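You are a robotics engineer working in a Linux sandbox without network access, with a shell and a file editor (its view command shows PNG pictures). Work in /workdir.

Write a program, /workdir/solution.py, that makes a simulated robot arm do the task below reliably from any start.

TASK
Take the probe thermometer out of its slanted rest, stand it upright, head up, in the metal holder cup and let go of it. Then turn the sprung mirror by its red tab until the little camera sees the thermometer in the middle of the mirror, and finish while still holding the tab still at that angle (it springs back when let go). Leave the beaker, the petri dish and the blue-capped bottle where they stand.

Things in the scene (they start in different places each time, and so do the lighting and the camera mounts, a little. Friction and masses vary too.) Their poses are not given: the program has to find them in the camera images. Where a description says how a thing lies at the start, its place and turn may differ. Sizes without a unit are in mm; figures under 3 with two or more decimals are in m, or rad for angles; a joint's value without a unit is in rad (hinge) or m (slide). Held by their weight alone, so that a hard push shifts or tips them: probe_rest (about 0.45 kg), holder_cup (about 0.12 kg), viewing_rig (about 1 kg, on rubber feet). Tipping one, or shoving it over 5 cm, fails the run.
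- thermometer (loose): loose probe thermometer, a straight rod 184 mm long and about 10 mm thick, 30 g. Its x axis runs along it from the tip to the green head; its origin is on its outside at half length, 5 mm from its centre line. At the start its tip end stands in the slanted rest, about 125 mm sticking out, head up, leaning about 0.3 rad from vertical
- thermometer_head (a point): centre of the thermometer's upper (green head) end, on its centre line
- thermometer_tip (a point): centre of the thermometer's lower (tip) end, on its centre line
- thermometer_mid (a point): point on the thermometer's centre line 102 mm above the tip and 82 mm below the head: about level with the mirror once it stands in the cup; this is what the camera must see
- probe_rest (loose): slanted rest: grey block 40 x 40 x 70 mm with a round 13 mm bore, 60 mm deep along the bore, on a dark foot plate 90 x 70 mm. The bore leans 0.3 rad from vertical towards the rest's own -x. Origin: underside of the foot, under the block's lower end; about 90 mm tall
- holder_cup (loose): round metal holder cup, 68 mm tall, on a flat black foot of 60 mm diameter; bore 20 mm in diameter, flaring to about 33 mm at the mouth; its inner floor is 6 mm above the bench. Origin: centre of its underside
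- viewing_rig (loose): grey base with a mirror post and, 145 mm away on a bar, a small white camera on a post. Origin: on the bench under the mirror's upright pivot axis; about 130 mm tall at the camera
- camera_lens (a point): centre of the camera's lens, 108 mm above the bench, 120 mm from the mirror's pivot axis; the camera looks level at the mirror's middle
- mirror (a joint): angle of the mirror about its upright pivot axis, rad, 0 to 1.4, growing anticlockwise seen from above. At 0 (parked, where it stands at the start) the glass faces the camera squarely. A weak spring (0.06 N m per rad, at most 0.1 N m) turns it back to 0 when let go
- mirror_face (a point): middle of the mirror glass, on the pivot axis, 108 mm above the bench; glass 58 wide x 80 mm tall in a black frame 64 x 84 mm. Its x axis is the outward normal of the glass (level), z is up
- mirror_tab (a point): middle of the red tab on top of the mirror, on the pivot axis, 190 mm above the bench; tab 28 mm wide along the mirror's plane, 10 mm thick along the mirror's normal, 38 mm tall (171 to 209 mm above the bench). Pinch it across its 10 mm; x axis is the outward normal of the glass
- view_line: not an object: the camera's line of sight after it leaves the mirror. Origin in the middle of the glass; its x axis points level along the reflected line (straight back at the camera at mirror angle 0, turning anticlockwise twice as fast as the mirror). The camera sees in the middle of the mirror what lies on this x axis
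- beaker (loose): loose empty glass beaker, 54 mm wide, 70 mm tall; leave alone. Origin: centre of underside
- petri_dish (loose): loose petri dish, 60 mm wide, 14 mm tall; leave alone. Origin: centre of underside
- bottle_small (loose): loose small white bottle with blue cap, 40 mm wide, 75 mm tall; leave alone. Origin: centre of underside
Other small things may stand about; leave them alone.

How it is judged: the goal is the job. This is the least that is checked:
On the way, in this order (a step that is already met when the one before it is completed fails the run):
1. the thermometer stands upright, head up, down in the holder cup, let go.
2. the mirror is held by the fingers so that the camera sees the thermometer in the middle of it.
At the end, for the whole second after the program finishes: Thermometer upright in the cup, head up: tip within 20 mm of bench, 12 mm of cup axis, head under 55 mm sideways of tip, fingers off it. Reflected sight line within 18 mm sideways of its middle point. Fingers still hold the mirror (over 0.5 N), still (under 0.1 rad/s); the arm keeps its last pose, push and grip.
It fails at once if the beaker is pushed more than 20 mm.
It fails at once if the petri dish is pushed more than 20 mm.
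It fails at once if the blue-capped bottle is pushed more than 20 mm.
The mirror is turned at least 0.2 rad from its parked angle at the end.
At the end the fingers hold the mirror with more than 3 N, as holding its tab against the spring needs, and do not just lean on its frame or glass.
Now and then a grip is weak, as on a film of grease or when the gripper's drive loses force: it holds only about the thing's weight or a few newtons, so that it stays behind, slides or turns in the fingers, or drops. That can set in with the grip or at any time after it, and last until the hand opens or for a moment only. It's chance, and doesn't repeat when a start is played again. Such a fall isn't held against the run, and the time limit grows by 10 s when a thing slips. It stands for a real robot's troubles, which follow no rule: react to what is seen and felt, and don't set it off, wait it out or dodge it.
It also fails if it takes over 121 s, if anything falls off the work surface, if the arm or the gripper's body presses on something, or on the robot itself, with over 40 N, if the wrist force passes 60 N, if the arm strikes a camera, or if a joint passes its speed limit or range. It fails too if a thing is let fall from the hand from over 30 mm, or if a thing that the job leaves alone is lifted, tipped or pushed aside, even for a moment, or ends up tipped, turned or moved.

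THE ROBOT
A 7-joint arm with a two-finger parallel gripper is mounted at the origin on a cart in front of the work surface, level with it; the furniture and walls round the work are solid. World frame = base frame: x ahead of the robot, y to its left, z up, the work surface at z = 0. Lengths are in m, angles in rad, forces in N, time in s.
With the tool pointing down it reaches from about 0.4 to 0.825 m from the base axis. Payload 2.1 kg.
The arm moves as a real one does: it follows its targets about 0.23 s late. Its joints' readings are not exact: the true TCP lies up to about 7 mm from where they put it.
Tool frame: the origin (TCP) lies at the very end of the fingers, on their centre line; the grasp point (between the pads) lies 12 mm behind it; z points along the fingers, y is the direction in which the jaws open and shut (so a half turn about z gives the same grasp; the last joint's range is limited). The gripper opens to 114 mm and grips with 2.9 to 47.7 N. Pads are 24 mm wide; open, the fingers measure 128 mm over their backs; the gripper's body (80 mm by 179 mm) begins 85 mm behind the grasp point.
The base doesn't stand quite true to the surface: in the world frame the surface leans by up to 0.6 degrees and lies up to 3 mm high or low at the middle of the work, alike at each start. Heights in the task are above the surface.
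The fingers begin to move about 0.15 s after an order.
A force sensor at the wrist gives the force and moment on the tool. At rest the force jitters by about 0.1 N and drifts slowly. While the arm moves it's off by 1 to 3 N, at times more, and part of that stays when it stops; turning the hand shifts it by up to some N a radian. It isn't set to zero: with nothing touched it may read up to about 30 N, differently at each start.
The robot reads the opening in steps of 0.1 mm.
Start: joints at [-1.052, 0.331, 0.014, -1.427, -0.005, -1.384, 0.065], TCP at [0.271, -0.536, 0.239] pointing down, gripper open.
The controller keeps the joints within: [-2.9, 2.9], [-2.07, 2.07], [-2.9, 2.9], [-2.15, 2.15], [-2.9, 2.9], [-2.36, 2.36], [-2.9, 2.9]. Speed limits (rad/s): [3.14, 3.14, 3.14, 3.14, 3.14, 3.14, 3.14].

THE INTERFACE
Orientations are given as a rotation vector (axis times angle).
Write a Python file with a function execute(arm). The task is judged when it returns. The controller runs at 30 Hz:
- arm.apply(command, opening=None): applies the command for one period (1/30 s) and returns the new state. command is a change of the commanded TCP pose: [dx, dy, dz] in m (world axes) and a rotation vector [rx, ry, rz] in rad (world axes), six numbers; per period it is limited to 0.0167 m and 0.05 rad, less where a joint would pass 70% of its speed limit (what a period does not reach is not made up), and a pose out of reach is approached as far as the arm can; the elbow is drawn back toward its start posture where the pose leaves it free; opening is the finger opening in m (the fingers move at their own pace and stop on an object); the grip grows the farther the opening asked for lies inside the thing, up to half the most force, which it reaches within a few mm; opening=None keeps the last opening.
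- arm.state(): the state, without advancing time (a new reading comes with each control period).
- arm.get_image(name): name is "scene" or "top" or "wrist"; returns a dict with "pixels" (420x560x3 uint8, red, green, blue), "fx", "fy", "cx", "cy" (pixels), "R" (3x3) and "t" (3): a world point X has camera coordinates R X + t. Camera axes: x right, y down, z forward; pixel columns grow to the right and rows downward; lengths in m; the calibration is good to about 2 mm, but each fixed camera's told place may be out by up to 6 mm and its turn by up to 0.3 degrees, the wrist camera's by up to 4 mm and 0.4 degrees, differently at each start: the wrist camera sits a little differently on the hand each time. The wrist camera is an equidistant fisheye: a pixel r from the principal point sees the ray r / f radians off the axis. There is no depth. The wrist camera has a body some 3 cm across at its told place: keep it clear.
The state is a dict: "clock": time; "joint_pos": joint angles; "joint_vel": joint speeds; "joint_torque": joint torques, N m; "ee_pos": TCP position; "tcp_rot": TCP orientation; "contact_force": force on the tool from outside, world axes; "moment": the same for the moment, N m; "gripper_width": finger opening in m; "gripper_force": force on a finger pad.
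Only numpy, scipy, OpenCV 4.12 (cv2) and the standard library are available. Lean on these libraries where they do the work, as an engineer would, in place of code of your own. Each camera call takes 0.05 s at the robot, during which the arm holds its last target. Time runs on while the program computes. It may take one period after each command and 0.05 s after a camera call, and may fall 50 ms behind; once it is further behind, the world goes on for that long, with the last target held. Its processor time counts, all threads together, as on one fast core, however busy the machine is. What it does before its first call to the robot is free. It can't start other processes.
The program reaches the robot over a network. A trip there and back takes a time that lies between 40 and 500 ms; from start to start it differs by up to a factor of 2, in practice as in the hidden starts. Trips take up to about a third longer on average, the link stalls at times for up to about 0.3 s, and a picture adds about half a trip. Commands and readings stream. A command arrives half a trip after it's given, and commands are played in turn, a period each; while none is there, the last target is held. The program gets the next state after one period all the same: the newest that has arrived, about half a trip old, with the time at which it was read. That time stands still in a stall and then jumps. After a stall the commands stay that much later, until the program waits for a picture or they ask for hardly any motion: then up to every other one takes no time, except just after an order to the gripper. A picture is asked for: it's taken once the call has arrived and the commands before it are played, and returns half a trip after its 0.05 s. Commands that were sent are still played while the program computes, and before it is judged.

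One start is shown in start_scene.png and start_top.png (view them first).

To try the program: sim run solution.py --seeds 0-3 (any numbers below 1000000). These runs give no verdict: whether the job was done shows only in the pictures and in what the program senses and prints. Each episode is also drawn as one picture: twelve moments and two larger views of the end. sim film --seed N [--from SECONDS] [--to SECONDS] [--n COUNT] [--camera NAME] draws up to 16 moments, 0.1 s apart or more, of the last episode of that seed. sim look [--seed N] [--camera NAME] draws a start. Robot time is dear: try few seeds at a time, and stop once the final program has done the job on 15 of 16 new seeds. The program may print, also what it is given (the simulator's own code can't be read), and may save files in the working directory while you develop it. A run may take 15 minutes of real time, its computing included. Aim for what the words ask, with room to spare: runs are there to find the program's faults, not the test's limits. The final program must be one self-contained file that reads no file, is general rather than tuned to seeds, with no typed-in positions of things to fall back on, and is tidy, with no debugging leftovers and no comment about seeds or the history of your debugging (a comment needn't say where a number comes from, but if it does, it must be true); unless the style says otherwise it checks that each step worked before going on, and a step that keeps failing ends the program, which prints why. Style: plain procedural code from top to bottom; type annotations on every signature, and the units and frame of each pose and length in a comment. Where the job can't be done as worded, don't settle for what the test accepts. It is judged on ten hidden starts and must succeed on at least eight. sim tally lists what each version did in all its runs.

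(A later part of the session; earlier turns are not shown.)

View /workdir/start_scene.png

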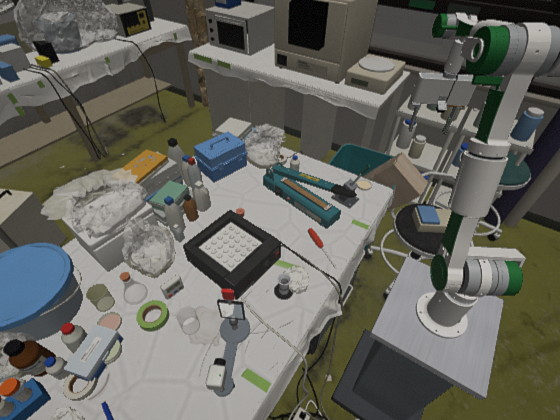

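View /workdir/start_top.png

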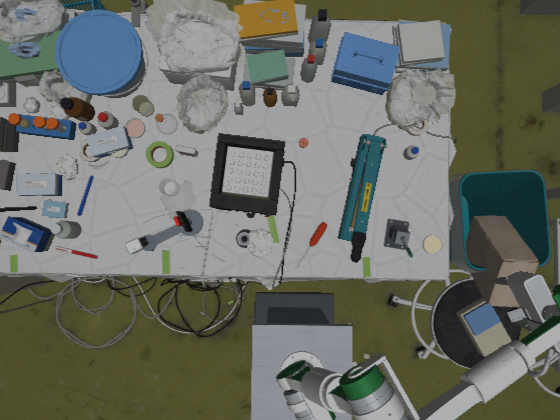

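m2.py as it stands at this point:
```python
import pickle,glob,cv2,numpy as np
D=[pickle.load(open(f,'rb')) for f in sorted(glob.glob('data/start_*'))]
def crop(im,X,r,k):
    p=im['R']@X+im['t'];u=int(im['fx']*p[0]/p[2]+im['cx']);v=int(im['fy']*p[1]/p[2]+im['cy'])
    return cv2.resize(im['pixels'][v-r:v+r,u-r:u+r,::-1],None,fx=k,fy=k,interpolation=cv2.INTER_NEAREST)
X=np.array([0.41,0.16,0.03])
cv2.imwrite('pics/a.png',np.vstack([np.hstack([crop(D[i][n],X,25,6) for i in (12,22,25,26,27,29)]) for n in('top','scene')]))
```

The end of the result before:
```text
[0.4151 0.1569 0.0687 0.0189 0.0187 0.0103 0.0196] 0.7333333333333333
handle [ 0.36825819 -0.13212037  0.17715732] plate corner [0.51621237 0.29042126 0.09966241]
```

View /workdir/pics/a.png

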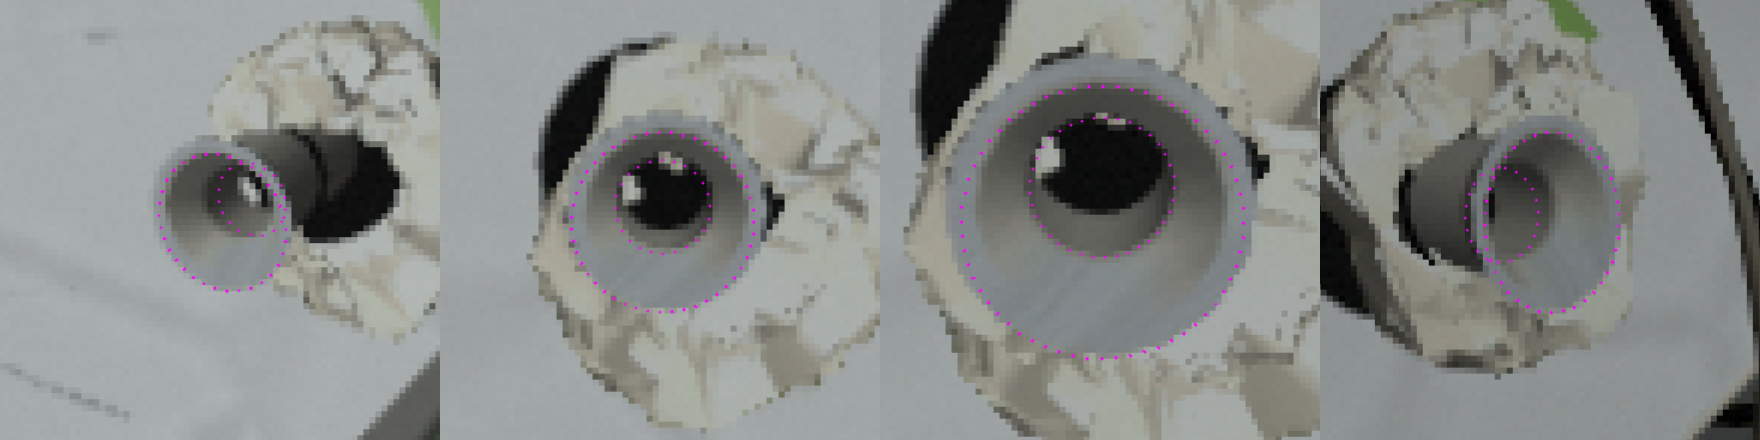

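```bash
cd /workdir; cat > solution.py <<'E'
"""Stand the probe thermometer in the holder cup, then aim the sprung mirror at it.

The fixed cameras give rough places. The wrist camera, calibrated against the fingers it sees,
refines each of them by fitting the thing's known outline to the edges in a few pictures.

Lengths are in m, angles in rad, forces in N, times in s. Positions and rotations are in the
world frame unless a comment names another frame.
"""
from typing import Any, Callable

import cv2
import numpy as np
from scipy import ndimage
from scipy.optimize import least_squares
from scipy.spatial.transform import Rotation

Array = np.ndarray
View = dict[str, Any]       # a picture, its calibration (world to camera) and its derived layers
Robot = dict[str, Any]      # the arm, its last goal pose and the wrist camera's calibration
Part = tuple[Array, str]    # corners (m) of a convex solid or of one edge; layer it shows in
Rod = tuple[Array, Array]   # the thermometer: centre of its head end (m), unit vector to its tip

RATE = 30                   # control periods per s
UP = np.array([0.0, 0.0, 1.0])
REACH = (0.36, 0.825)       # m from the base axis, the ring that is searched for things
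TRAVEL_Z = 0.35             # m, TCP height at which the held thermometer clears the clutter
FULL_OPEN = 0.114           # m, finger opening
NEAR_OPEN = 0.045           # m, finger opening while closing in on a thing
FIRM_GRIP = 12.0            # N on a pad, about half of what a sound grip gives
BUMP = 8.0                  # N, change of wrist force that stops a guarded move
TRIES = 4                   # attempts at a step before giving up

ROD_LENGTH = 0.184          # m
ROD_MID = 0.082             # m from the head end to the point that the little camera must see
HEAD_LENGTH = 0.048         # m, green part
HEAD_RADIUS = 0.0046        # m
STEM_RADIUS = 0.0042        # m
GRIP_DEPTH = 0.055          # m that the fingertips reach past the head end
CUP_HEIGHT = 0.068          # m
CUP_DEPTH = 0.062           # m from the rim down to the inner floor
TAB_Z = 0.190               # m, middle of the tab above the bench
TAB_HALF = np.array([0.0044, 0.0134, 0.019])   # m, mirror frame, less its rounded edges
TAB_THICKNESS = 0.010       # m
MIRROR_RANGE = (0.2, 1.4)   # rad, angles at which the mirror may end


# ---------------------------------------------------------------- geometry

def unit(vectors: Array) -> Array:
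    return vectors / np.linalg.norm(vectors, axis=-1, keepdims=True)


def bearing(vector: Array) -> float:
    """Direction (rad, anticlockwise from world x) of a vector seen from above."""
    return float(np.arctan2(vector[1], vector[0]))


def wrap(angle: float) -> float:
    return (angle + np.pi) % (2 * np.pi) - np.pi


def grid(*axes: Any) -> Array:
    """Every combination of the values on the axes, one per row."""
    return np.stack(np.meshgrid(*axes, indexing="ij"), -1).reshape(-1, len(axes))


def about_z(angle: float) -> Rotation:
    return Rotation.from_euler("z", angle)


def pointing_down(yaw: float) -> Rotation:
    """Tool rotation with the fingers straight down and tool x on the bearing yaw (rad)."""
    return about_z(yaw) * Rotation.from_euler("x", np.pi)


def swing(start: Array, end: Array) -> Rotation:
    """The smallest rotation that takes one direction to another."""
    return Rotation.align_vectors(end, start)[0]


def circle(centre: Array, radius: float, axis: Array = UP) -> Array:
    """Points (m) on a circle round a unit axis, in the frame of the arguments."""
    first = unit(np.cross(axis, [0.3, 1.0, 0.01]))
    angles = np.linspace(0, 2 * np.pi, 24, endpoint=False)[:, None]
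    return centre + radius * (np.cos(angles) * first + np.sin(angles) * np.cross(axis, first))


# ---------------------------------------------------------------- cameras

def project(view: View, points: Array) -> Array:
    """Pixels (column, row) at which points (m) appear."""
    cam = points @ view["R"].T + view["t"]
    if view["fisheye"]:
        off_axis = np.maximum(np.hypot(cam[..., :1], cam[..., 1:2]), 1e-12)
        scale = np.arctan2(off_axis, cam[..., 2:]) / off_axis
    else:
        scale = 1 / cam[..., 2:]
    return cam[..., :2] * scale * [view["fx"], view["fy"]] + [view["cx"], view["cy"]]


def rays(view: View, pixels: Array) -> Array:
    """Unit directions in which pixels (column, row) look."""
    flat = (pixels - [view["cx"], view["cy"]]) / [view["fx"], view["fy"]]
    angle = np.linalg.norm(flat, axis=-1, keepdims=True) * view["fisheye"]
    return unit(np.concatenate([flat * np.sinc(angle / np.pi), np.cos(angle)], -1)) @ view["R"]


def eye(view: View) -> Array:
    """Position (m) of the camera."""
    return -view["R"].T @ view["t"]


def at_height(view: View, pixel: Array, z: float) -> Array:
    """The point (m) at height z (m) that a pixel sees."""
    ray = rays(view, pixel)
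    return eye(view) + ray * (z - eye(view)[2]) / ray[2]


def triangulate(views: list[View], pixels: list[Array]) -> tuple[Array, float]:
    """The point (m) seen at one pixel of each view, and by how much (m) its worst ray misses."""
    across = [np.eye(3) - np.outer(ray, ray) for ray in map(rays, views, pixels)]
    point = np.linalg.solve(sum(across), sum(a @ eye(v) for a, v in zip(across, views)))
    return point, max(np.linalg.norm(a @ (point - eye(v))) for a, v in zip(across, views))


def sample(layer: Array, pixels: Array) -> Array:
    """Values of a layer at a 2-D table of pixels (column, row)."""
    return cv2.remap(layer, pixels.astype(np.float32), None, cv2.INTER_LINEAR)


def add_layers(view: View) -> View:
    """Add the layers that outlines are sought in, and the mask of usable pixels."""
    rgb = view["pixels"].astype(np.float32)
    r, g, b = cv2.split(rgb)
    hsv = cv2.cvtColor(view["pixels"], cv2.COLOR_RGB2HSV)
    view["colour"] = np.sqrt(rgb / 255)
    view["green"] = cv2.inRange(hsv, (64, 110, 15), (83, 255, 255)).astype(np.float32) / 255
    view["red"] = ((r > 1.7 * np.maximum(g, b)) & (r > 30)
                   & (abs(g - b) < 0.15 * r)).astype(np.float32)
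    view["clear"] = np.ones(r.shape, np.float32)
    return view


def blobs(view: View, layer: str, min_area: int) -> list[Array]:
    """The pixels (column, row) of each patch in a layer, largest first."""
    mask = (view[layer] * view["clear"]).astype(np.uint8)
    count, labels, stats, _ = cv2.connectedComponentsWithStats(mask)
    areas = stats[:, cv2.CC_STAT_AREA]
    order = sorted((n for n in range(1, count) if areas[n] >= min_area), key=lambda n: -areas[n])
    return [np.argwhere(labels == n)[:, ::-1].astype(float) for n in order]


# ---------------------------------------------------------------- outline fitting

def outline(view: View, corners: Array) -> tuple[Array, Array, Array]:
    """Samples of a part's outline: their weights on its corners, pixels and outward normals."""
    loop = np.array([0, 1])
    if len(corners) > 2:
        cam = corners @ view["R"].T + view["t"]
        flat = (1000 * cam[:, :2] / cam[:, 2:]).astype(np.float32)
        hull = cv2.convexHull(flat, returnPoints=False).ravel()
        loop = np.append(hull, hull[0])
    sides = np.linalg.norm(np.diff(project(view, corners[loop]), axis=0), axis=1)
    along = np.r_[0, np.cumsum(sides)]
    count = int(np.clip(along[-1] / 2, 2, 60))
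    place = np.interp((np.arange(count) + 0.5) / count * along[-1], along, np.arange(len(loop)))
    before, after = np.eye(len(corners))[[loop[place.astype(int)], loop[place.astype(int) + 1]]]
    weights = before + (place % 1)[:, None] * (after - before)
    pixels = project(view, weights @ corners)
    ahead = project(view, weights @ corners + 1e-4 * unit((after - before) @ corners))
    return weights, pixels, unit((ahead - pixels)[:, ::-1] * [1, -1])


def nearest_edges(layer: Array, pixels: Array, normals: Array, reach: float) -> Array:
    """Offset (pixels) along each normal to the best edge within reach; NaN if there is none."""
    steps = np.arange(-reach - 1.5, reach + 1.6, 0.5)
    profiles = sample(layer, pixels[:, None] + steps[:, None] * normals[:, None])
    slope = -2 * ndimage.gaussian_filter1d(profiles, 1.2, axis=1, order=1)
    slope = np.linalg.norm(slope, axis=2) if slope.ndim == 3 else np.maximum(slope, 0)
    peaks = (slope == ndimage.maximum_filter1d(slope, 3)) & (slope > 0.02) & (abs(steps) <= reach)
    merit = peaks * np.sqrt(slope) * np.exp(-0.5 * (steps / reach) ** 2)
    best = np.argmax(merit, axis=1).clip(1, len(steps) - 2)
    left, top, right = (slope[np.arange(len(pixels)), best + k] for k in (-1, 0, 1))
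    offsets = steps[best] + 0.25 * (left - right) / np.minimum(left - 2 * top + right, -1e-9)
    return np.where(peaks.any(axis=1), offsets, np.nan)


def best_shift(views: list[View], parts: list[Part], shifts: Array) -> Array:
    """The one of the shifts (m) that lays the parts' outlines on the most edges."""
    scores = np.zeros(len(shifts))
    for view in views:
        for corners, layer in parts:
            weights, _, normals = outline(view, corners)
            at = project(view, weights @ corners + shifts[:, None])
            step = sample(view[layer], at - 1.2 * normals) - sample(view[layer], at + 1.2 * normals)
            if layer == "colour":
                step = np.minimum(np.linalg.norm(step, axis=2) / 0.15, 1)
            scores += np.sum(step * sample(view["clear"], at), axis=1)
    return shifts[np.argmax(scores)]


def fit(views: list[View], model: Callable[[Array], list[Part]], start: Array, spread: Any,
        reaches: tuple[float, ...] = (5, 3, 2)) -> tuple[Array, float]:
    """Fit a model's parameters, believed to lie within about spread of start, to the views' edges.

    Each of the reaches (pixels) is one round of matching. Also returns the share of the visible
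    outline that ends up within a pixel of an edge.
    """
    change = np.zeros(len(start))
    for reach in reaches:
        parts = model(start + change * spread)
        ends = np.cumsum([0] + [len(corners) for corners, _ in parts])
        matches, visible = [], 0
        for view in views:
            rows = []
            for n, (corners, layer) in enumerate(parts):
                weights, pixels, normals = outline(view, corners)
                weights = np.pad(weights, ((0, 0), (ends[n], ends[-1] - ends[n + 1])))
                offsets = nearest_edges(view[layer], pixels, normals, reach)
                edges = np.sum(pixels * normals, axis=1) + offsets
                clear = sample(view["clear"], pixels[None])[0] > 0.5
                keep = clear & np.isfinite(edges)
                rows.append((weights[keep], normals[keep], edges[keep]))
                visible += clear.sum()
            matches.append([view] + [np.concatenate(column) for column in zip(*rows)])

        def residuals(trial: Array) -> Array:
            points = np.vstack([corners for corners, _ in model(start + trial * spread)])
            return np.concatenate([0.3 * trial] + [np.sum(project(v, w @ points) * n, axis=1) - e
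                                                   for v, w, n, e in matches])

        result = least_squares(residuals, change, loss="soft_l1", f_scale=reach / 6,
                               max_nfev=10, ftol=1e-3)
        change = result.x
    return start + change * spread, np.sum(abs(result.fun[len(start):]) < 1) / max(visible, 1)


# ---------------------------------------------------------------- shapes

def hand_edges(opening: float) -> list[Array]:
    """Edges (m, tool frame) of the fingers and the gripper's body that the wrist camera sees."""
    finger = np.array([                                 # mm; y counts from the face of the pad
        [(12, 6.8, -4), (12, 10.4, -86)], [(12.2, 3.5, 0), (12.2, 5.5, 0)],
        [(-12, 3.4, -61), (-12, 3.4, -70)], [(-12, 1.3, -5), (-12, 1.3, -54)],
        [(-10, -0.4, -2), (9, -0.4, -2)], [(-10, 3.1, -58.5), (10, 3.1, -58.5)],
    ]) / 1000 + [0, opening / 2, 0]
    body = np.array([(26.3, -40, -120), (26.3, 40, -120)]) / 1000
    return [*finger, *(finger * [1, -1, 1]), body]


def hand_solids(opening: float) -> list[Array]:
    """Corners (m, tool frame) of boxes round the parts of the hand that block the wrist camera."""
    finger = grid([-0.013, 0.013], [opening / 2 + 0.001, opening / 2 + 0.012], [0.002, -0.1])
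    carrier = grid([-0.013, 0.015], [opening / 2 + 0.004, opening / 2 + 0.06], [-0.088, -0.1])
    body = grid([-0.04, 0.028], np.linspace(-0.09, 0.09, 9), [-0.12])
    strips = [body[[n, n + 1, n + 9, n + 10]] for n in range(8)]
    return [finger, finger * [1, -1, 1], carrier, carrier * [1, -1, 1], *strips]


def rod_parts(rod: Rod, shown: float) -> list[Part]:
    """The thermometer's head, and its stem as far as shown (m) from the head end."""
    head, axis = rod
    head_ring, stem_ring = (circle(head, radius, axis) for radius in (HEAD_RADIUS, STEM_RADIUS))
    return [(np.vstack([head_ring, head_ring + HEAD_LENGTH * axis]), "green"),
            (np.vstack([stem_ring + HEAD_LENGTH * axis, stem_ring + shown * axis]), "colour")]


def cup_parts(mouth: Array) -> list[Part]:
    """Both edges of the cup's rim, and its throat, given the centre (m) of its mouth."""
    return [(circle(mouth, 0.0199), "colour"), (circle(mouth, 0.0165), "colour"),
            (circle(mouth - 0.016 * UP, 0.010), "colour")]


def base_parts(pose: Array) -> list[Part]:
    """The rig's discs and bar. pose: its origin (m), and the bearing (rad) of its camera."""
    shapes = [circle(np.array([0, 0, 0.008]), 0.0427), circle(np.array([0.145, 0, 0.008]), 0.0261)]
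    shapes += [grid([0.05, 0.115], [side], [0.004]) for side in (-0.0155, 0.0155)]
    turn = about_z(pose[3])
    return [(pose[:3] + turn.apply(shape), "colour") for shape in shapes]


def tab_parts(pose: Array) -> list[Part]:
    """The mirror's tab. pose: its middle (m), and the bearing (rad) of the glass's normal."""
    return [(pose[:3] + about_z(pose[3]).apply(grid(*[[-1, 1]] * 3) * TAB_HALF), "red")]


# ---------------------------------------------------------------- moving and looking

def tcp_pose(state: dict[str, Any]) -> tuple[Array, Rotation]:
    """The measured position (m) and rotation of the TCP."""
    return np.array(state["ee_pos"]), Rotation.from_rotvec(state["tcp_rot"])


def idle(robot: Robot, seconds: float) -> dict[str, Any]:
    for _ in range(max(1, round(seconds * RATE))):
        state = robot["arm"].apply(np.zeros(6))
    return state


def move(robot: Robot, pos: Array, rot: Rotation, speed: float = 0.3,
         stop: Callable[[dict[str, Any]], bool] | None = None) -> bool:
    """Send the TCP smoothly to pos (m) and rot, on an arc round the base, at up to speed (m/s).

    Returns False if the stop test cut the move short.
    """
    polar = [np.array([np.hypot(*p[:2]), bearing(p), p[2]]) for p in (robot["pos"], pos)]
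    turn = (rot * robot["rot"].inv()).as_rotvec()
    distance = np.linalg.norm((polar[1] - polar[0]) * [1, max(polar[0][0], polar[1][0]), 1])
    seconds = max(np.pi / 2 * max(distance / speed, np.linalg.norm(turn) / 1.0),
                  np.sqrt(distance / 0.2), 0.2)
    shares = (1 - np.cos(np.linspace(0, np.pi, int(seconds * RATE) + 2))) / 2
    for share, part in zip(shares[1:], np.diff(shares)):
        radius, angle, z = polar[0] + share * (polar[1] - polar[0])
        point = np.array([radius * np.cos(angle), radius * np.sin(angle), z])
        state = robot["arm"].apply(np.r_[point - robot["pos"], part * turn])
        robot["pos"], robot["rot"] = point, Rotation.from_rotvec(part * turn) * robot["rot"]
        if stop is not None and stop(state):
            return False
    return True


def settle(robot: Robot) -> dict[str, Any]:
    """Wait until the arm has come to rest, and return its state."""
    past = []
    while len(past) < 2 * RATE:
        state = idle(robot, 0)
        pos, rot = tcp_pose(state)
        past.append((state["clock"], np.r_[pos - robot["pos"],
                                           0.2 * (rot * robot["rot"].inv()).as_rotvec()]))
        earlier = [error for clock, error in past if clock < state["clock"] - 0.12]
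        if (len(past) > 12 and earlier and np.linalg.norm(past[-1][1] - earlier[-1]) < 0.0004
                and np.linalg.norm(past[-1][1]) < 0.006):
            break
    return state


def trim(robot: Robot) -> None:
    """Let the arm come to rest and take out what is left between it and its goal."""
    for _ in range(2):
        goal = robot["pos"], robot["rot"]
        pos, rot = tcp_pose(settle(robot))
        miss, twist = np.linalg.norm(goal[0] - pos), (goal[1] * rot.inv()).magnitude()
        if miss < 0.0007 and twist < 0.003:
            return
        if miss > 0.03 or twist > 0.2:
            raise RuntimeError(f"the arm cannot reach {goal[0].round(3)}")
        robot["pos"], robot["rot"] = pos, rot
        move(robot, *goal)
    settle(robot)


def feel_to(robot: Robot, pos: Array, rot: Rotation, speed: float) -> bool:
    """From rest, move to pos (m) and rot at up to speed (m/s); False if it meets resistance."""
    zero = np.array(robot["arm"].state()["contact_force"])

    def bumped(state: dict[str, Any]) -> bool:
        return np.linalg.norm(state["contact_force"] - zero) > BUMP

    return move(robot, pos, rot, speed, bumped) and not bumped(settle(robot))


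def rise(robot: Robot, z: float) -> None:
    """Go straight up to the TCP height z (m), unless already above it."""
    if robot["pos"][2] < z:
        move(robot, np.r_[robot["pos"][:2], z], robot["rot"], 0.2)


def set_fingers(robot: Robot, opening: float) -> dict[str, Any]:
    """Order an opening (m), wait until the fingers reach it or hold something; return the state."""
    robot["arm"].apply(np.zeros(6), opening)
    for _ in range(2 * RATE):
        state = idle(robot, 0)
        if abs(state["gripper_width"] - opening) < 0.002:
            break
        if opening == 0 and state["gripper_force"] > FIRM_GRIP:
            return idle(robot, 0.2)
    return state


def look(robot: Robot, name: str) -> View:
    return add_layers(dict(robot["arm"].get_image(name), fisheye=name == "wrist"))


def reframe(view: View, pos: Array, rot: Rotation) -> View:
    """The view with its calibration expressed in the frame that lies at pos (m) and rot."""
    return dict(view, R=view["R"] @ rot.as_matrix(), t=view["t"] + view["R"] @ pos)


def look_from_hand(robot: Robot) -> View:
    """A wrist picture in the tool frame, with the hand masked out and the TCP pose noted."""
    told = look(robot, "wrist")
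    rot = Rotation.from_matrix(told["R"].T @ robot["told"]["R"])
    pos = eye(told) - rot.apply(eye(robot["told"]))
    view = dict(told, R=robot["camera"]["R"], t=robot["camera"]["t"], pos=pos, rot=rot)
    for corners in hand_solids(robot["arm"].state()["gripper_width"]):
        cv2.fillConvexPoly(view["clear"], cv2.convexHull(project(view, corners).astype(np.int32)), 0)
    return view


def in_world(view: View) -> View:
    """A wrist picture in the tool frame, expressed in the world frame."""
    back = view["rot"].inv()
    return reframe(view, -back.apply(view["pos"]), back)


def look_from(robot: Robot, pos: Array, rot: Rotation) -> View:
    """A wrist picture in the world frame, taken with the TCP at pos (m) and rot."""
    move(robot, pos, rot)
    settle(robot)
    return in_world(look_from_hand(robot))


def calibrate_wrist(robot: Robot, views: list[View]) -> None:
    """Find where the wrist camera truly sits from the open hand in its pictures."""
    told = robot["told"]
    views = [dict(view, R=told["R"], t=told["t"], clear=np.ones_like(view["clear"]))
             for view in views]
    edges, centre = hand_edges(robot["arm"].state()["gripper_width"]), eye(told)

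    def model(error: Array) -> list[Part]:
        """error: the hand's seeming shift (m) and turn (rad) round the camera, tool frame."""
        turn = Rotation.from_rotvec(error[3:]).as_matrix()
        return [((edge - centre) @ turn.T + centre + error[:3], "colour") for edge in edges]

    shifts = grid(*[np.linspace(-0.004, 0.004, 11)] * 3)
    shift = best_shift(views, model(np.zeros(6)), shifts[np.linalg.norm(shifts, axis=1) < 0.005])
    error, share = fit(views, model, np.r_[shift, 0, 0, 0], [0.002] * 3 + [0.002] * 3, (3, 2, 2))
    print(f"wrist camera: off by {(1000 * error[:3]).round(1)} mm, {share:.0%} of outline matched")
    if share < 0.6:
        raise RuntimeError("the fingers are not recognised in the wrist picture")
    turn = Rotation.from_rotvec(error[3:])
    robot["camera"] = reframe(told, centre + error[:3] - turn.apply(centre), turn)


# ---------------------------------------------------------------- rough places, fixed cameras

MAP_CELL = 0.0025           # m, cell of the plan views
MAP_X = np.arange(0.25, REACH[1] + 0.05, MAP_CELL)
MAP_Y = np.arange(-0.7, 0.7, MAP_CELL)


def plan_view(view: View, z: float) -> Array:
    """The picture laid flat on the plane at height z (m), scaled so that the bench is about 1."""
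    pixels = project(view, grid(MAP_X, MAP_Y, [z])).reshape(len(MAP_X), len(MAP_Y), 2)
    plan = sample(view["pixels"].astype(np.float32), pixels)
    return plan / np.percentile(plan.mean(axis=2), 75)


def best_places(scores: Array) -> list[Array]:
    """Places (x, y in m) within reach where a plan view's scores peak, best first."""
    peaks = scores == ndimage.maximum_filter(scores, 17)
    cells = np.argwhere(peaks)[np.argsort(-scores[peaks])]
    places = np.c_[MAP_X[cells[:, 0]], MAP_Y[cells[:, 1]]]
    return [place for place in places if REACH[0] < np.hypot(*place) < REACH[1]]


def ring_statistics(plan: Array, radius: float) -> tuple[Array, Array]:
    """Mean and spread of the brightness on a ring of the radius (m) round each cell."""
    across = np.arange(-16, 17)
    kernel = np.maximum(0, 1 - abs(np.hypot(*np.meshgrid(across, across)) - radius / MAP_CELL))
    mean, square = (cv2.filter2D(plan ** power, -1, kernel / kernel.sum()) for power in (1, 2))
    return mean, np.sqrt(np.maximum(square - mean ** 2, 0))


def rough_cups(top: View, scene: View) -> list[Array]:
    """Likely places (x, y in m) of the cup, a dark bore within a bright rim, best first."""
    plan = plan_view(top, CUP_HEIGHT - 0.008).mean(axis=2)
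    bore, flare, rim, bench = (ring_statistics(plan, r) for r in (0.005, 0.013, 0.018, 0.035))
    from_above = 0.5 * (flare[0] + rim[0]) + 0.3 * bench[0] - 1.3 * bore[0] - flare[1] - rim[1]
    plan = plan_view(scene, CUP_HEIGHT).mean(axis=2)
    bore, flare, rim = (ring_statistics(plan, r) for r in (0.008, 0.013, 0.018))
    from_side = rim[0] - 0.5 * (bore[0] + flare[0] + rim[1])
    return best_places(from_above + ndimage.maximum_filter(from_side, 9))


def rough_rests(top: View) -> list[Array]:
    """Likely places (x, y in m) of the rest, a dark grey 90 x 70 mm plate, best first."""
    plan = plan_view(top, 0.02)
    dark = ((plan.mean(axis=2) < 0.72) & (np.ptp(plan, axis=2) < 0.17)).astype(np.float32)
    cells = grid(*[np.arange(-28, 29) * MAP_CELL] * 2, [0])
    scores = []
    for angle in np.linspace(0, np.pi, 12, endpoint=False):
        beyond = np.max(abs(about_z(angle).apply(cells)[:, :2]) - [0.045, 0.035], axis=1)
        plate, border = beyond < -0.002, (beyond > 0.004) & (beyond < 0.012)
        kernel = plate / plate.sum() - border / border.sum()
        scores.append(cv2.filter2D(dark, -1, kernel.reshape(57, 57)))
    return best_places(np.max(scores, axis=0))


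def rough_rig(top: View, scene: View) -> Array:
    """The tab's middle (m), a red thing at its height, and the bearing (rad) of the rig's bar."""
    found = []
    for above in blobs(top, "red", 10):
        for aside in blobs(scene, "red", 30):
            point, miss = triangulate([top, scene], [above.mean(axis=0), aside.mean(axis=0)])
            if REACH[0] < np.hypot(*point[:2]) < REACH[1]:
                found.append((2 * miss + abs(point[2] - TAB_Z), above.mean(axis=0)))
    if not found or min(cost for cost, _ in found) > 0.06:
        raise RuntimeError("the mirror's red tab is not in sight")
    tab = at_height(top, min(found, key=lambda entry: entry[0])[1], TAB_Z)
    angles = np.linspace(-np.pi, np.pi, 180, endpoint=False)
    strips = grid([-0.03, 0.0, 0.03], np.linspace(0.06, 0.11, 11), [0])[:, [1, 0, 2]]
    points = np.array([about_z(angle).apply(strips) for angle in angles]) + tab * [1, 1, 0]
    left, bar, right = sample(top["colour"].mean(axis=2),
                              project(top, points)).reshape(-1, 3, 11).transpose(1, 0, 2)
    contrast = np.percentile(np.minimum(left, right) - bar, 25, axis=1)
    return np.r_[tab, angles[np.argmax(ndimage.uniform_filter1d(contrast, 5, mode="wrap"))]]


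# ---------------------------------------------------------------- exact places, wrist camera

def survey_cup(robot: Robot, guesses: list[Array]) -> Array:
    """The centre (m) of the cup's mouth, from its likely places (x, y in m)."""
    for guess in guesses[:3]:
        mouth, rot = np.r_[guess, CUP_HEIGHT], pointing_down(bearing(guess))
        rise(robot, 0.28)
        move(robot, np.r_[guess, 0.28], rot)
        views = [look_from(robot, mouth + rot.apply([0, side, -0.14]), rot)   # tool frame
                 for side in (-0.045, 0.045)]
        across = np.arange(-0.018, 0.0181, 0.0015)
        mouth += best_shift(views, cup_parts(mouth), grid(across, across, across[4:-4:2]))
        across = np.arange(-0.003, 0.0031, 0.0006)
        mouth += best_shift(views, cup_parts(mouth), grid(across, across, 2 * across[::2]))
        mouth, share = fit(views, cup_parts, mouth, 0.002, (1.5, 1.5))
        print(f"cup: mouth at {mouth.round(4)}, {share:.0%} of outline matched")
        if share > 0.55:
            return mouth
    raise RuntimeError("the holder cup is not found")


def fit_rod(views: list[View], rod: Rod, shown: float, shift: float,
            tilt: float) -> tuple[Rod, float]:
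    """Refine a thermometer pose known to about shift (m) and tilt (rad); shown as in rod_parts."""
    def model(pose: Array) -> list[Part]:
        return rod_parts((pose[:3], unit(pose[3:])), shown)

    pose, share = fit(views, model, np.r_[rod], [shift] * 3 + [tilt] * 3)
    return (pose[:3], unit(pose[3:])), share


def nearest_head(view: View, point: Array, within: float) -> Array | None:
    """Pixels of the green patch closest to a point (m), if its ray passes within (m) of it."""
    patches = blobs(view, "green", 40)
    misses = [np.linalg.norm(np.cross(rays(view, patch.mean(axis=0)), point - eye(view)))
              for patch in patches]
    return patches[np.argmin(misses)] if patches and min(misses) < within else None


def survey_rod(robot: Robot, guess: Array) -> Rod | None:
    """The pose of a standing thermometer whose green head lies near guess (m), if there is one."""
    rot = pointing_down(bearing(guess))
    rise(robot, 0.28)
    views, patches, within = [], [], 0.09
    for offset in ([-0.01, 0, -0.12], [0.04, -0.04, -0.1], [0.04, 0.04, -0.1]):   # m, tool frame
        views.append(look_from(robot, guess + rot.apply(offset), rot))
        patches.append(nearest_head(views[-1], guess, within))
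        if patches[-1] is None:
            return None
        if len(views) == 1:
            guess, within = at_height(views[0], patches[0].mean(axis=0), guess[2]), 0.03
    centre, _ = triangulate(views, [patch.mean(axis=0) for patch in patches])
    planes = [np.linalg.svd(rays(view, patch), full_matrices=False)[2][2]
              for view, patch in zip(views, patches)]
    axis = np.linalg.svd(planes)[2][2]
    axis *= -np.sign(axis[2])
    rod, share = fit_rod(views, (centre - axis * HEAD_LENGTH / 2, axis), 0.115, 0.005, 0.1)
    print(f"thermometer: head at {rod[0].round(4)}, axis {rod[1].round(3)}, "
          f"{share:.0%} of outline matched")
    return rod if share > 0.55 else None


def survey_rig(robot: Robot, guess: Array) -> Array:
    """The tab's middle (m) and the bearing (rad) of the little camera, refined from a guess."""
    rot = tab_grip_rotation(guess)
    rise(robot, 0.28)
    ahead = about_z(guess[3]).apply([1.0, 0, 0])
    views = [look_from(robot, guess[:3] + 0.08 * UP + side * ahead, rot) for side in (0.07, -0.03)]
    patches = [min(blobs(view, "red", 100), default=None, key=lambda patch: np.linalg.norm(
        patch.mean(axis=0) - project(view, guess[:3]))) for view in views]
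    if any(patch is None for patch in patches):
        raise RuntimeError("the wrist camera does not see the red tab")
    middle, _ = triangulate(views, [patch.mean(axis=0) for patch in patches])
    tab, tab_share = fit(views, tab_parts, np.r_[middle, guess[3]], [0.005] * 3 + [0.1])
    base, share = fit(views, base_parts, np.r_[tab[:3] - TAB_Z * UP, guess[3]],
                      [0.003] * 3 + [0.1], (14, 8, 4, 2))
    print(f"rig: tab at {tab.round(4)}, base at {base.round(4)}, "
          f"{tab_share:.0%} and {share:.0%} of outline matched")
    if min(tab_share, share) < 0.5 or np.linalg.norm(base[:2] - tab[:2]) > 0.008:
        raise RuntimeError("the viewing rig is not recognised")
    return np.r_[tab[:3], base[3]]


# ---------------------------------------------------------------- the thermometer

def grip_rod(robot: Robot, rod: Rod) -> Rod | None:
    """Grip a standing thermometer from its head end; returns its pose in the tool frame."""
    head, axis = rod
    lean = bearing(axis) if axis[2] > -0.97 else bearing(head)
    yaw = bearing(head) + np.clip(wrap(lean - bearing(head)), -1.3, 1.3)
    rot = swing(-UP, axis) * pointing_down(yaw)
    robot["arm"].apply(np.zeros(6), NEAR_OPEN)
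    move(robot, head - 0.03 * axis, rot)
    trim(robot)
    (head, _), share = fit_rod([in_world(look_from_hand(robot))], rod, 0.115, 0.0007, 0.002)
    print("DBG regrip", (head - rod[0]).round(4), share)
    move(robot, head - 0.01 * axis, rot, 0.1)
    if share < 0.5 or not feel_to(robot, head + GRIP_DEPTH * axis, rot, 0.06):
        return None
    state = set_fingers(robot, 0)
    print("DBG grip", state["clock"], state["gripper_width"], state["gripper_force"])
    pos, rot = tcp_pose(state)
    return rot.inv().apply(head - pos) * [1, 0, 1], unit(rot.inv().apply(axis) * [1, 0, 1])


def rod_in_hand(robot: Robot, held: Rod) -> Rod | None:
    view = look_from_hand(robot)
    rod, share = fit_rod([view], held, ROD_LENGTH, 0.002, 0.02)
    state = robot["arm"].state()
    print("DBG held", state["clock"], np.r_[rod].round(4), share, state["gripper_width"], state["gripper_force"])
    return held


def tab_grip_rotation(rig: Array) -> Rotation:
    """Tool rotation that pinches the parked tab, leaving the wrist room to turn it."""
    natural = bearing(rig) - 0.4
    return pointing_down(natural + wrap(2 * (rig[3] + np.pi / 2 - natural)) / 2)


def execute(arm: Any) -> None:
    pos, rot = tcp_pose(arm.state())
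    robot = {"arm": arm, "pos": pos, "rot": rot}
    top, scene, wrist = (look(robot, name) for name in ("top", "scene", "wrist"))
    robot["told"] = reframe(wrist, *tcp_pose(arm.state()))
    calibrate_wrist(robot, [wrist])
    rig = rough_rig(top, scene)
    print(rig)
    mouth = survey_cup(robot, rough_cups(top, scene))
    rod = survey_rod(robot, np.r_[rough_rests(top)[0], 0.17])
    held = grip_rod(robot, rod)
    rod_in_hand(robot, held)
    feel_to(robot, robot["pos"] - 0.025 * rod[1], robot["rot"], 0.05)
    rod_in_hand(robot, held)
    feel_to(robot, robot["pos"] - 0.05 * rod[1], robot["rot"], 0.08)
    rod_in_hand(robot, held)
    rise(robot, TRAVEL_Z)
    rot = pointing_down(bearing(mouth)) * swing(held[1], UP)
    tip = rot.apply(held[0] + ROD_LENGTH * held[1])
    move(robot, np.r_[(mouth - tip)[:2], TRAVEL_Z], rot)
    move(robot, mouth - tip + 0.02 * UP, rot)
    trim(robot)
    rod_in_hand(robot, held)
    look(robot, "scene")
    print(feel_to(robot, mouth - tip - (CUP_DEPTH - 0.003) * UP, rot, 0.05))
    rod_in_hand(robot, held)
    set_fingers(robot, FULL_OPEN)
    rod = survey_rod(robot, np.r_[mouth[:2], 0.165])
    print("tip", rod[0] + ROD_LENGTH * rod[1] - mouth)
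    rig = survey_rig(robot, rig)
    angle = wrap(bearing(rod[0] + ROD_MID * rod[1] - rig[:3]) - rig[3]) % (2 * np.pi) / 2
    rot = tab_grip_rotation(rig)
    arm.apply(np.zeros(6), NEAR_OPEN)
    move(robot, rig[:3] + 0.035 * UP, rot)
    trim(robot)
    print(angle, fit([in_world(look_from_hand(robot))], tab_parts, rig, [0.001] * 3 + [0.002]))
    feel_to(robot, rig[:3] - 0.013 * UP, rot, 0.06)
    trim(robot)
    print(arm.state()["contact_force"])
    s = set_fingers(robot, 0)
    print(s["gripper_width"], s["gripper_force"], s["contact_force"])
    look_from_hand(robot)
    move(robot, robot["pos"], about_z(angle) * rot)
    trim(robot)
    look_from_hand(robot)
    look(robot, "scene")
    s = arm.state()
    print(s["clock"], s["gripper_width"], s["gripper_force"], s["contact_force"])
E
cat > rec_tail.py <<'E'

_execute=execute
def execute(arm):
    import pickle,time,traceback
    L=[];IM=[]
    class A:
        def state(self): return arm.state()
        def apply(self,c,opening=None):
            s=arm.apply(c,opening);L.append((np.array(c),s,opening));return s
        def get_image(self,n):
            im=arm.get_image(n);IM.append(dict(im,fisheye=n=='wrist',name=n,state=arm.state()));return im
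    f='/workdir/data/run_%d.pkl'%(time.time_ns()//1000%10**10);print(f)
    try:_execute(A())
    except Exception: print(traceback.format_exc())
    pickle.dump((L,IM),open(f,'wb'))
E
cat > run.sh <<'E'
cat solution.py rec_tail.py > dev.py
sim run dev.py --seeds $1 > out_$1.txt
python3 - <<P
import re,os
for s,f in re.findall(r'seed (\d+): .*?(/workdir/data/run_\d+.pkl)',open('out_$1.txt').read(),re.S):
    if os.path.exists(f): os.rename(f,'data/s%s.pkl'%s)
P
grep -v data/run_ out_$1.txt
E
cat > t1.py <<'E'
import pickle,glob,time
from solution import *
D=[pickle.load(open(f,'rb')) for f in sorted(glob.glob('data/start_*'))]
for d in D:
    t=time.time()
    top,scene,w=[add_layers(dict(d[n],fisheye=n=='wrist')) for n in('top','scene','wrist')]
    class A:
        def state(s): return d['state']
    r={'arm':A(),'told':reframe(w,*tcp_pose(d['state']))};calibrate_wrist(r,[w])
    print(rough_rig(top,scene).round(3),rough_cups(top,scene)[0],rough_rests(top)[0],round(time.time()-t,2))
v=add_layers(dict(w,R=r['camera']['R'],t=r['camera']['t']))
print([(n[0]*1).round(2) for n in outline(v,grid([0,.01],[0,.01],[0,.01]))[1:]],project(v,np.array([.005]*3)))
E
python3 t1.py
```

```text
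wrist camera: off by [-0.8 -2.7  0.1] mm, 95% of outline matched
[0.519 0.427 0.19  2.234] [0.4175 0.19  ] [ 0.625  -0.2875] 0.36
wrist camera: off by [-2.4  0.2  1.2] mm, 95% of outline matched
[0.584 0.397 0.19  2.025] [0.465  0.2375] [ 0.5125 -0.36  ] 0.32
wrist camera: off by [-1.4  1.8 -0.4] mm, 94% of outline matched
[0.502 0.409 0.19  2.025] [0.3825 0.2875] [ 0.525 -0.35 ] 0.32
wrist camera: off by [ 1.   0.4 -1. ] mm, 95% of outline matched
[0.531 0.418 0.19  2.234] [0.405  0.2475] [ 0.47  -0.325] 0.32
wrist camera: off by [ 0.7  1.2 -2.2] mm, 96% of outline matched
[0.477 0.392 0.19  2.409] [0.4075 0.2275] [ 0.4875 -0.3   ] 0.31
wrist camera: off by [3.1 1.1 1.9] mm, 95% of outline matched
[0.489 0.427 0.19  2.059] [0.39   0.3225] [ 0.5675 -0.34  ] 0.32
wrist camera: off by [ 1.4 -0.1  3.6] mm, 94% of outline matched
[0.534 0.411 0.19  2.199] [0.3525 0.2325] [ 0.57 -0.3 ] 0.31
wrist camera: off by [ 0.9 -1.7 -0.2] mm, 93% of outline matched
[0.515 0.433 0.19  2.129] [0.4575 0.26  ] [ 0.46 -0.31] 0.32
wrist camera: off by [-1.7 -2.4  2.5] mm, 95% of outline matched
[0.608 0.369 0.19  2.164] [0.3975 0.2425] [ 0.495  -0.3775] 0.31
wrist camera: off by [-2.4  0.2  2.1] mm, 95% of outline matched
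[0.556 0.422 0.19  2.304] [0.3875 0.245 ] [ 0.5925 -0.365 ] 0.31
wrist camera: off by [ 0.1  1.3 -0.8] mm, 93% of outline matched
[0.498 0.424 0.19  2.025] [0.45  0.275] [ 0.6   -0.345] 0.32
wrist camera: off by [-0.3 -1.7 -0.2] mm, 97% of outline matched
[0.577 0.371 0.19  2.129] [0.3625 0.2325] [ 0.5225 -0.3725] 0.32
wrist camera: off by [ 1.9  0.  -2. ] mm, 92% of outline matched
[0.505 0.423 0.19  2.234] [0.4125 0.14  ] [ 0.4425 -0.2825] 0.31
wrist camera: off by [-0.   1.5 -1.4] mm, 95% of outline matched
[0.526 0.411 0.19  2.443] [0.375 0.23 ] [ 0.635  -0.3075] 0.31
wrist camera: off by [-1.4  1.4 -0.1] mm, 94% of outline matched
[0.575 0.386 0.19  1.99 ] [0.39   0.2325] [ 0.5325 -0.2975] 0.31
wrist camera: off by [ 1.8 -3.4 -1.6] mm, 93% of outline matched
[0.538 0.399 0.19  2.443] [0.3975 0.24  ] [ 0.5025 -0.355 ] 0.31
wrist camera: off by [-1.3 -0.9 -1.4] mm, 95% of outline matched
[0.558 0.394 0.19  2.409] [0.4275 0.245 ] [ 0.6    -0.3225] 0.31
wrist camera: off by [ 2.7 -0.8 -2.2] mm, 95% of outline matched
[0.565 0.38  0.19  2.339] [0.38  0.265] [ 0.5275 -0.3475] 0.36
wrist camera: off by [-1.6  0.7 -1.9] mm, 97% of outline matched
[0.57  0.396 0.19  2.339] [0.3575 0.31  ] [ 0.465 -0.27 ] 0.36
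wrist camera: off by [-1.  -1.7  0.3] mm, 96% of outline matched
[0.48  0.419 0.19  2.234] [0.435  0.2375] [ 0.59   -0.3175] 0.32
wrist camera: off by [ 1.1  0.5 -0.8] mm, 91% of outline matched
[0.554 0.369 0.19  2.164] [0.3625 0.1975] [ 0.5575 -0.3175] 0.32
wrist camera: off by [ 1.6 -0.6 -0.6] mm, 95% of outline matched
[0.536 0.411 0.19  2.339] [0.4075 0.3125] [ 0.585  -0.3625] 0.32
wrist camera: off by [-1.3  0.2  1.7] mm, 96% of outline matched
[0.495 0.37  0.19  2.059] [0.4275 0.14  ] [ 0.4425 -0.3325] 0.32
wrist camera: off by [ 0.1  0.1 -2.4] mm, 95% of outline matched
[0.556 0.422 0.19  2.199] [0.3975 0.3225] [ 0.5175 -0.3675] 0.33
wrist camera: off by [ 3.1 -3.2  1.4] mm, 93% of outline matched
[0.498 0.431 0.19  2.199] [0.37 0.3 ] [ 0.4625 -0.28  ] 0.32
wrist camera: off by [-1.5 -2.3  0.1] mm, 94% of outline matched
[0.538 0.408 0.19  2.094] [0.41   0.1525] [ 0.465  -0.3375] 0.33
wrist camera: off by [-2.1 -0.2 -0.2] mm, 95% of outline matched
[0.52  0.466 0.19  2.164] [ 0.6975 -0.2875] [ 0.435 -0.335] 0.32
wrist camera: off by [0.4 1.5 1.7] mm, 97% of outline matched
[0.477 0.403 0.19  2.094] [0.4225 0.155 ] [ 0.515  -0.3525] 0.32
wrist camera: off by [ 1.4 -2.1  1.5] mm, 94% of outline matched
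[0.516 0.465 0.19  2.443] [0.4325 0.31  ] [ 0.475 -0.35 ] 0.32
wrist camera: off by [-1.7  0.3 -1.2] mm, 96% of outline matched
[0.496 0.368 0.19  2.129] [0.4025 0.215 ] [ 0.4775 -0.2975] 0.32
wrist camera: off by [-2.3  0.6  1.9] mm, 95% of outline matched
[0.548 0.391 0.19  2.304] [0.41 0.23] [ 0.445  -0.2725] 0.33
wrist camera: off by [ 2.4  2.3 -0. ] mm, 95% of outline matched
[0.508 0.385 0.19  2.478] [0.425 0.24 ] [ 0.48   -0.2725] 0.34
[array([314.63, 240.7 ]), array([1.  , 0.04])] [304.97791225 244.97260688]
```

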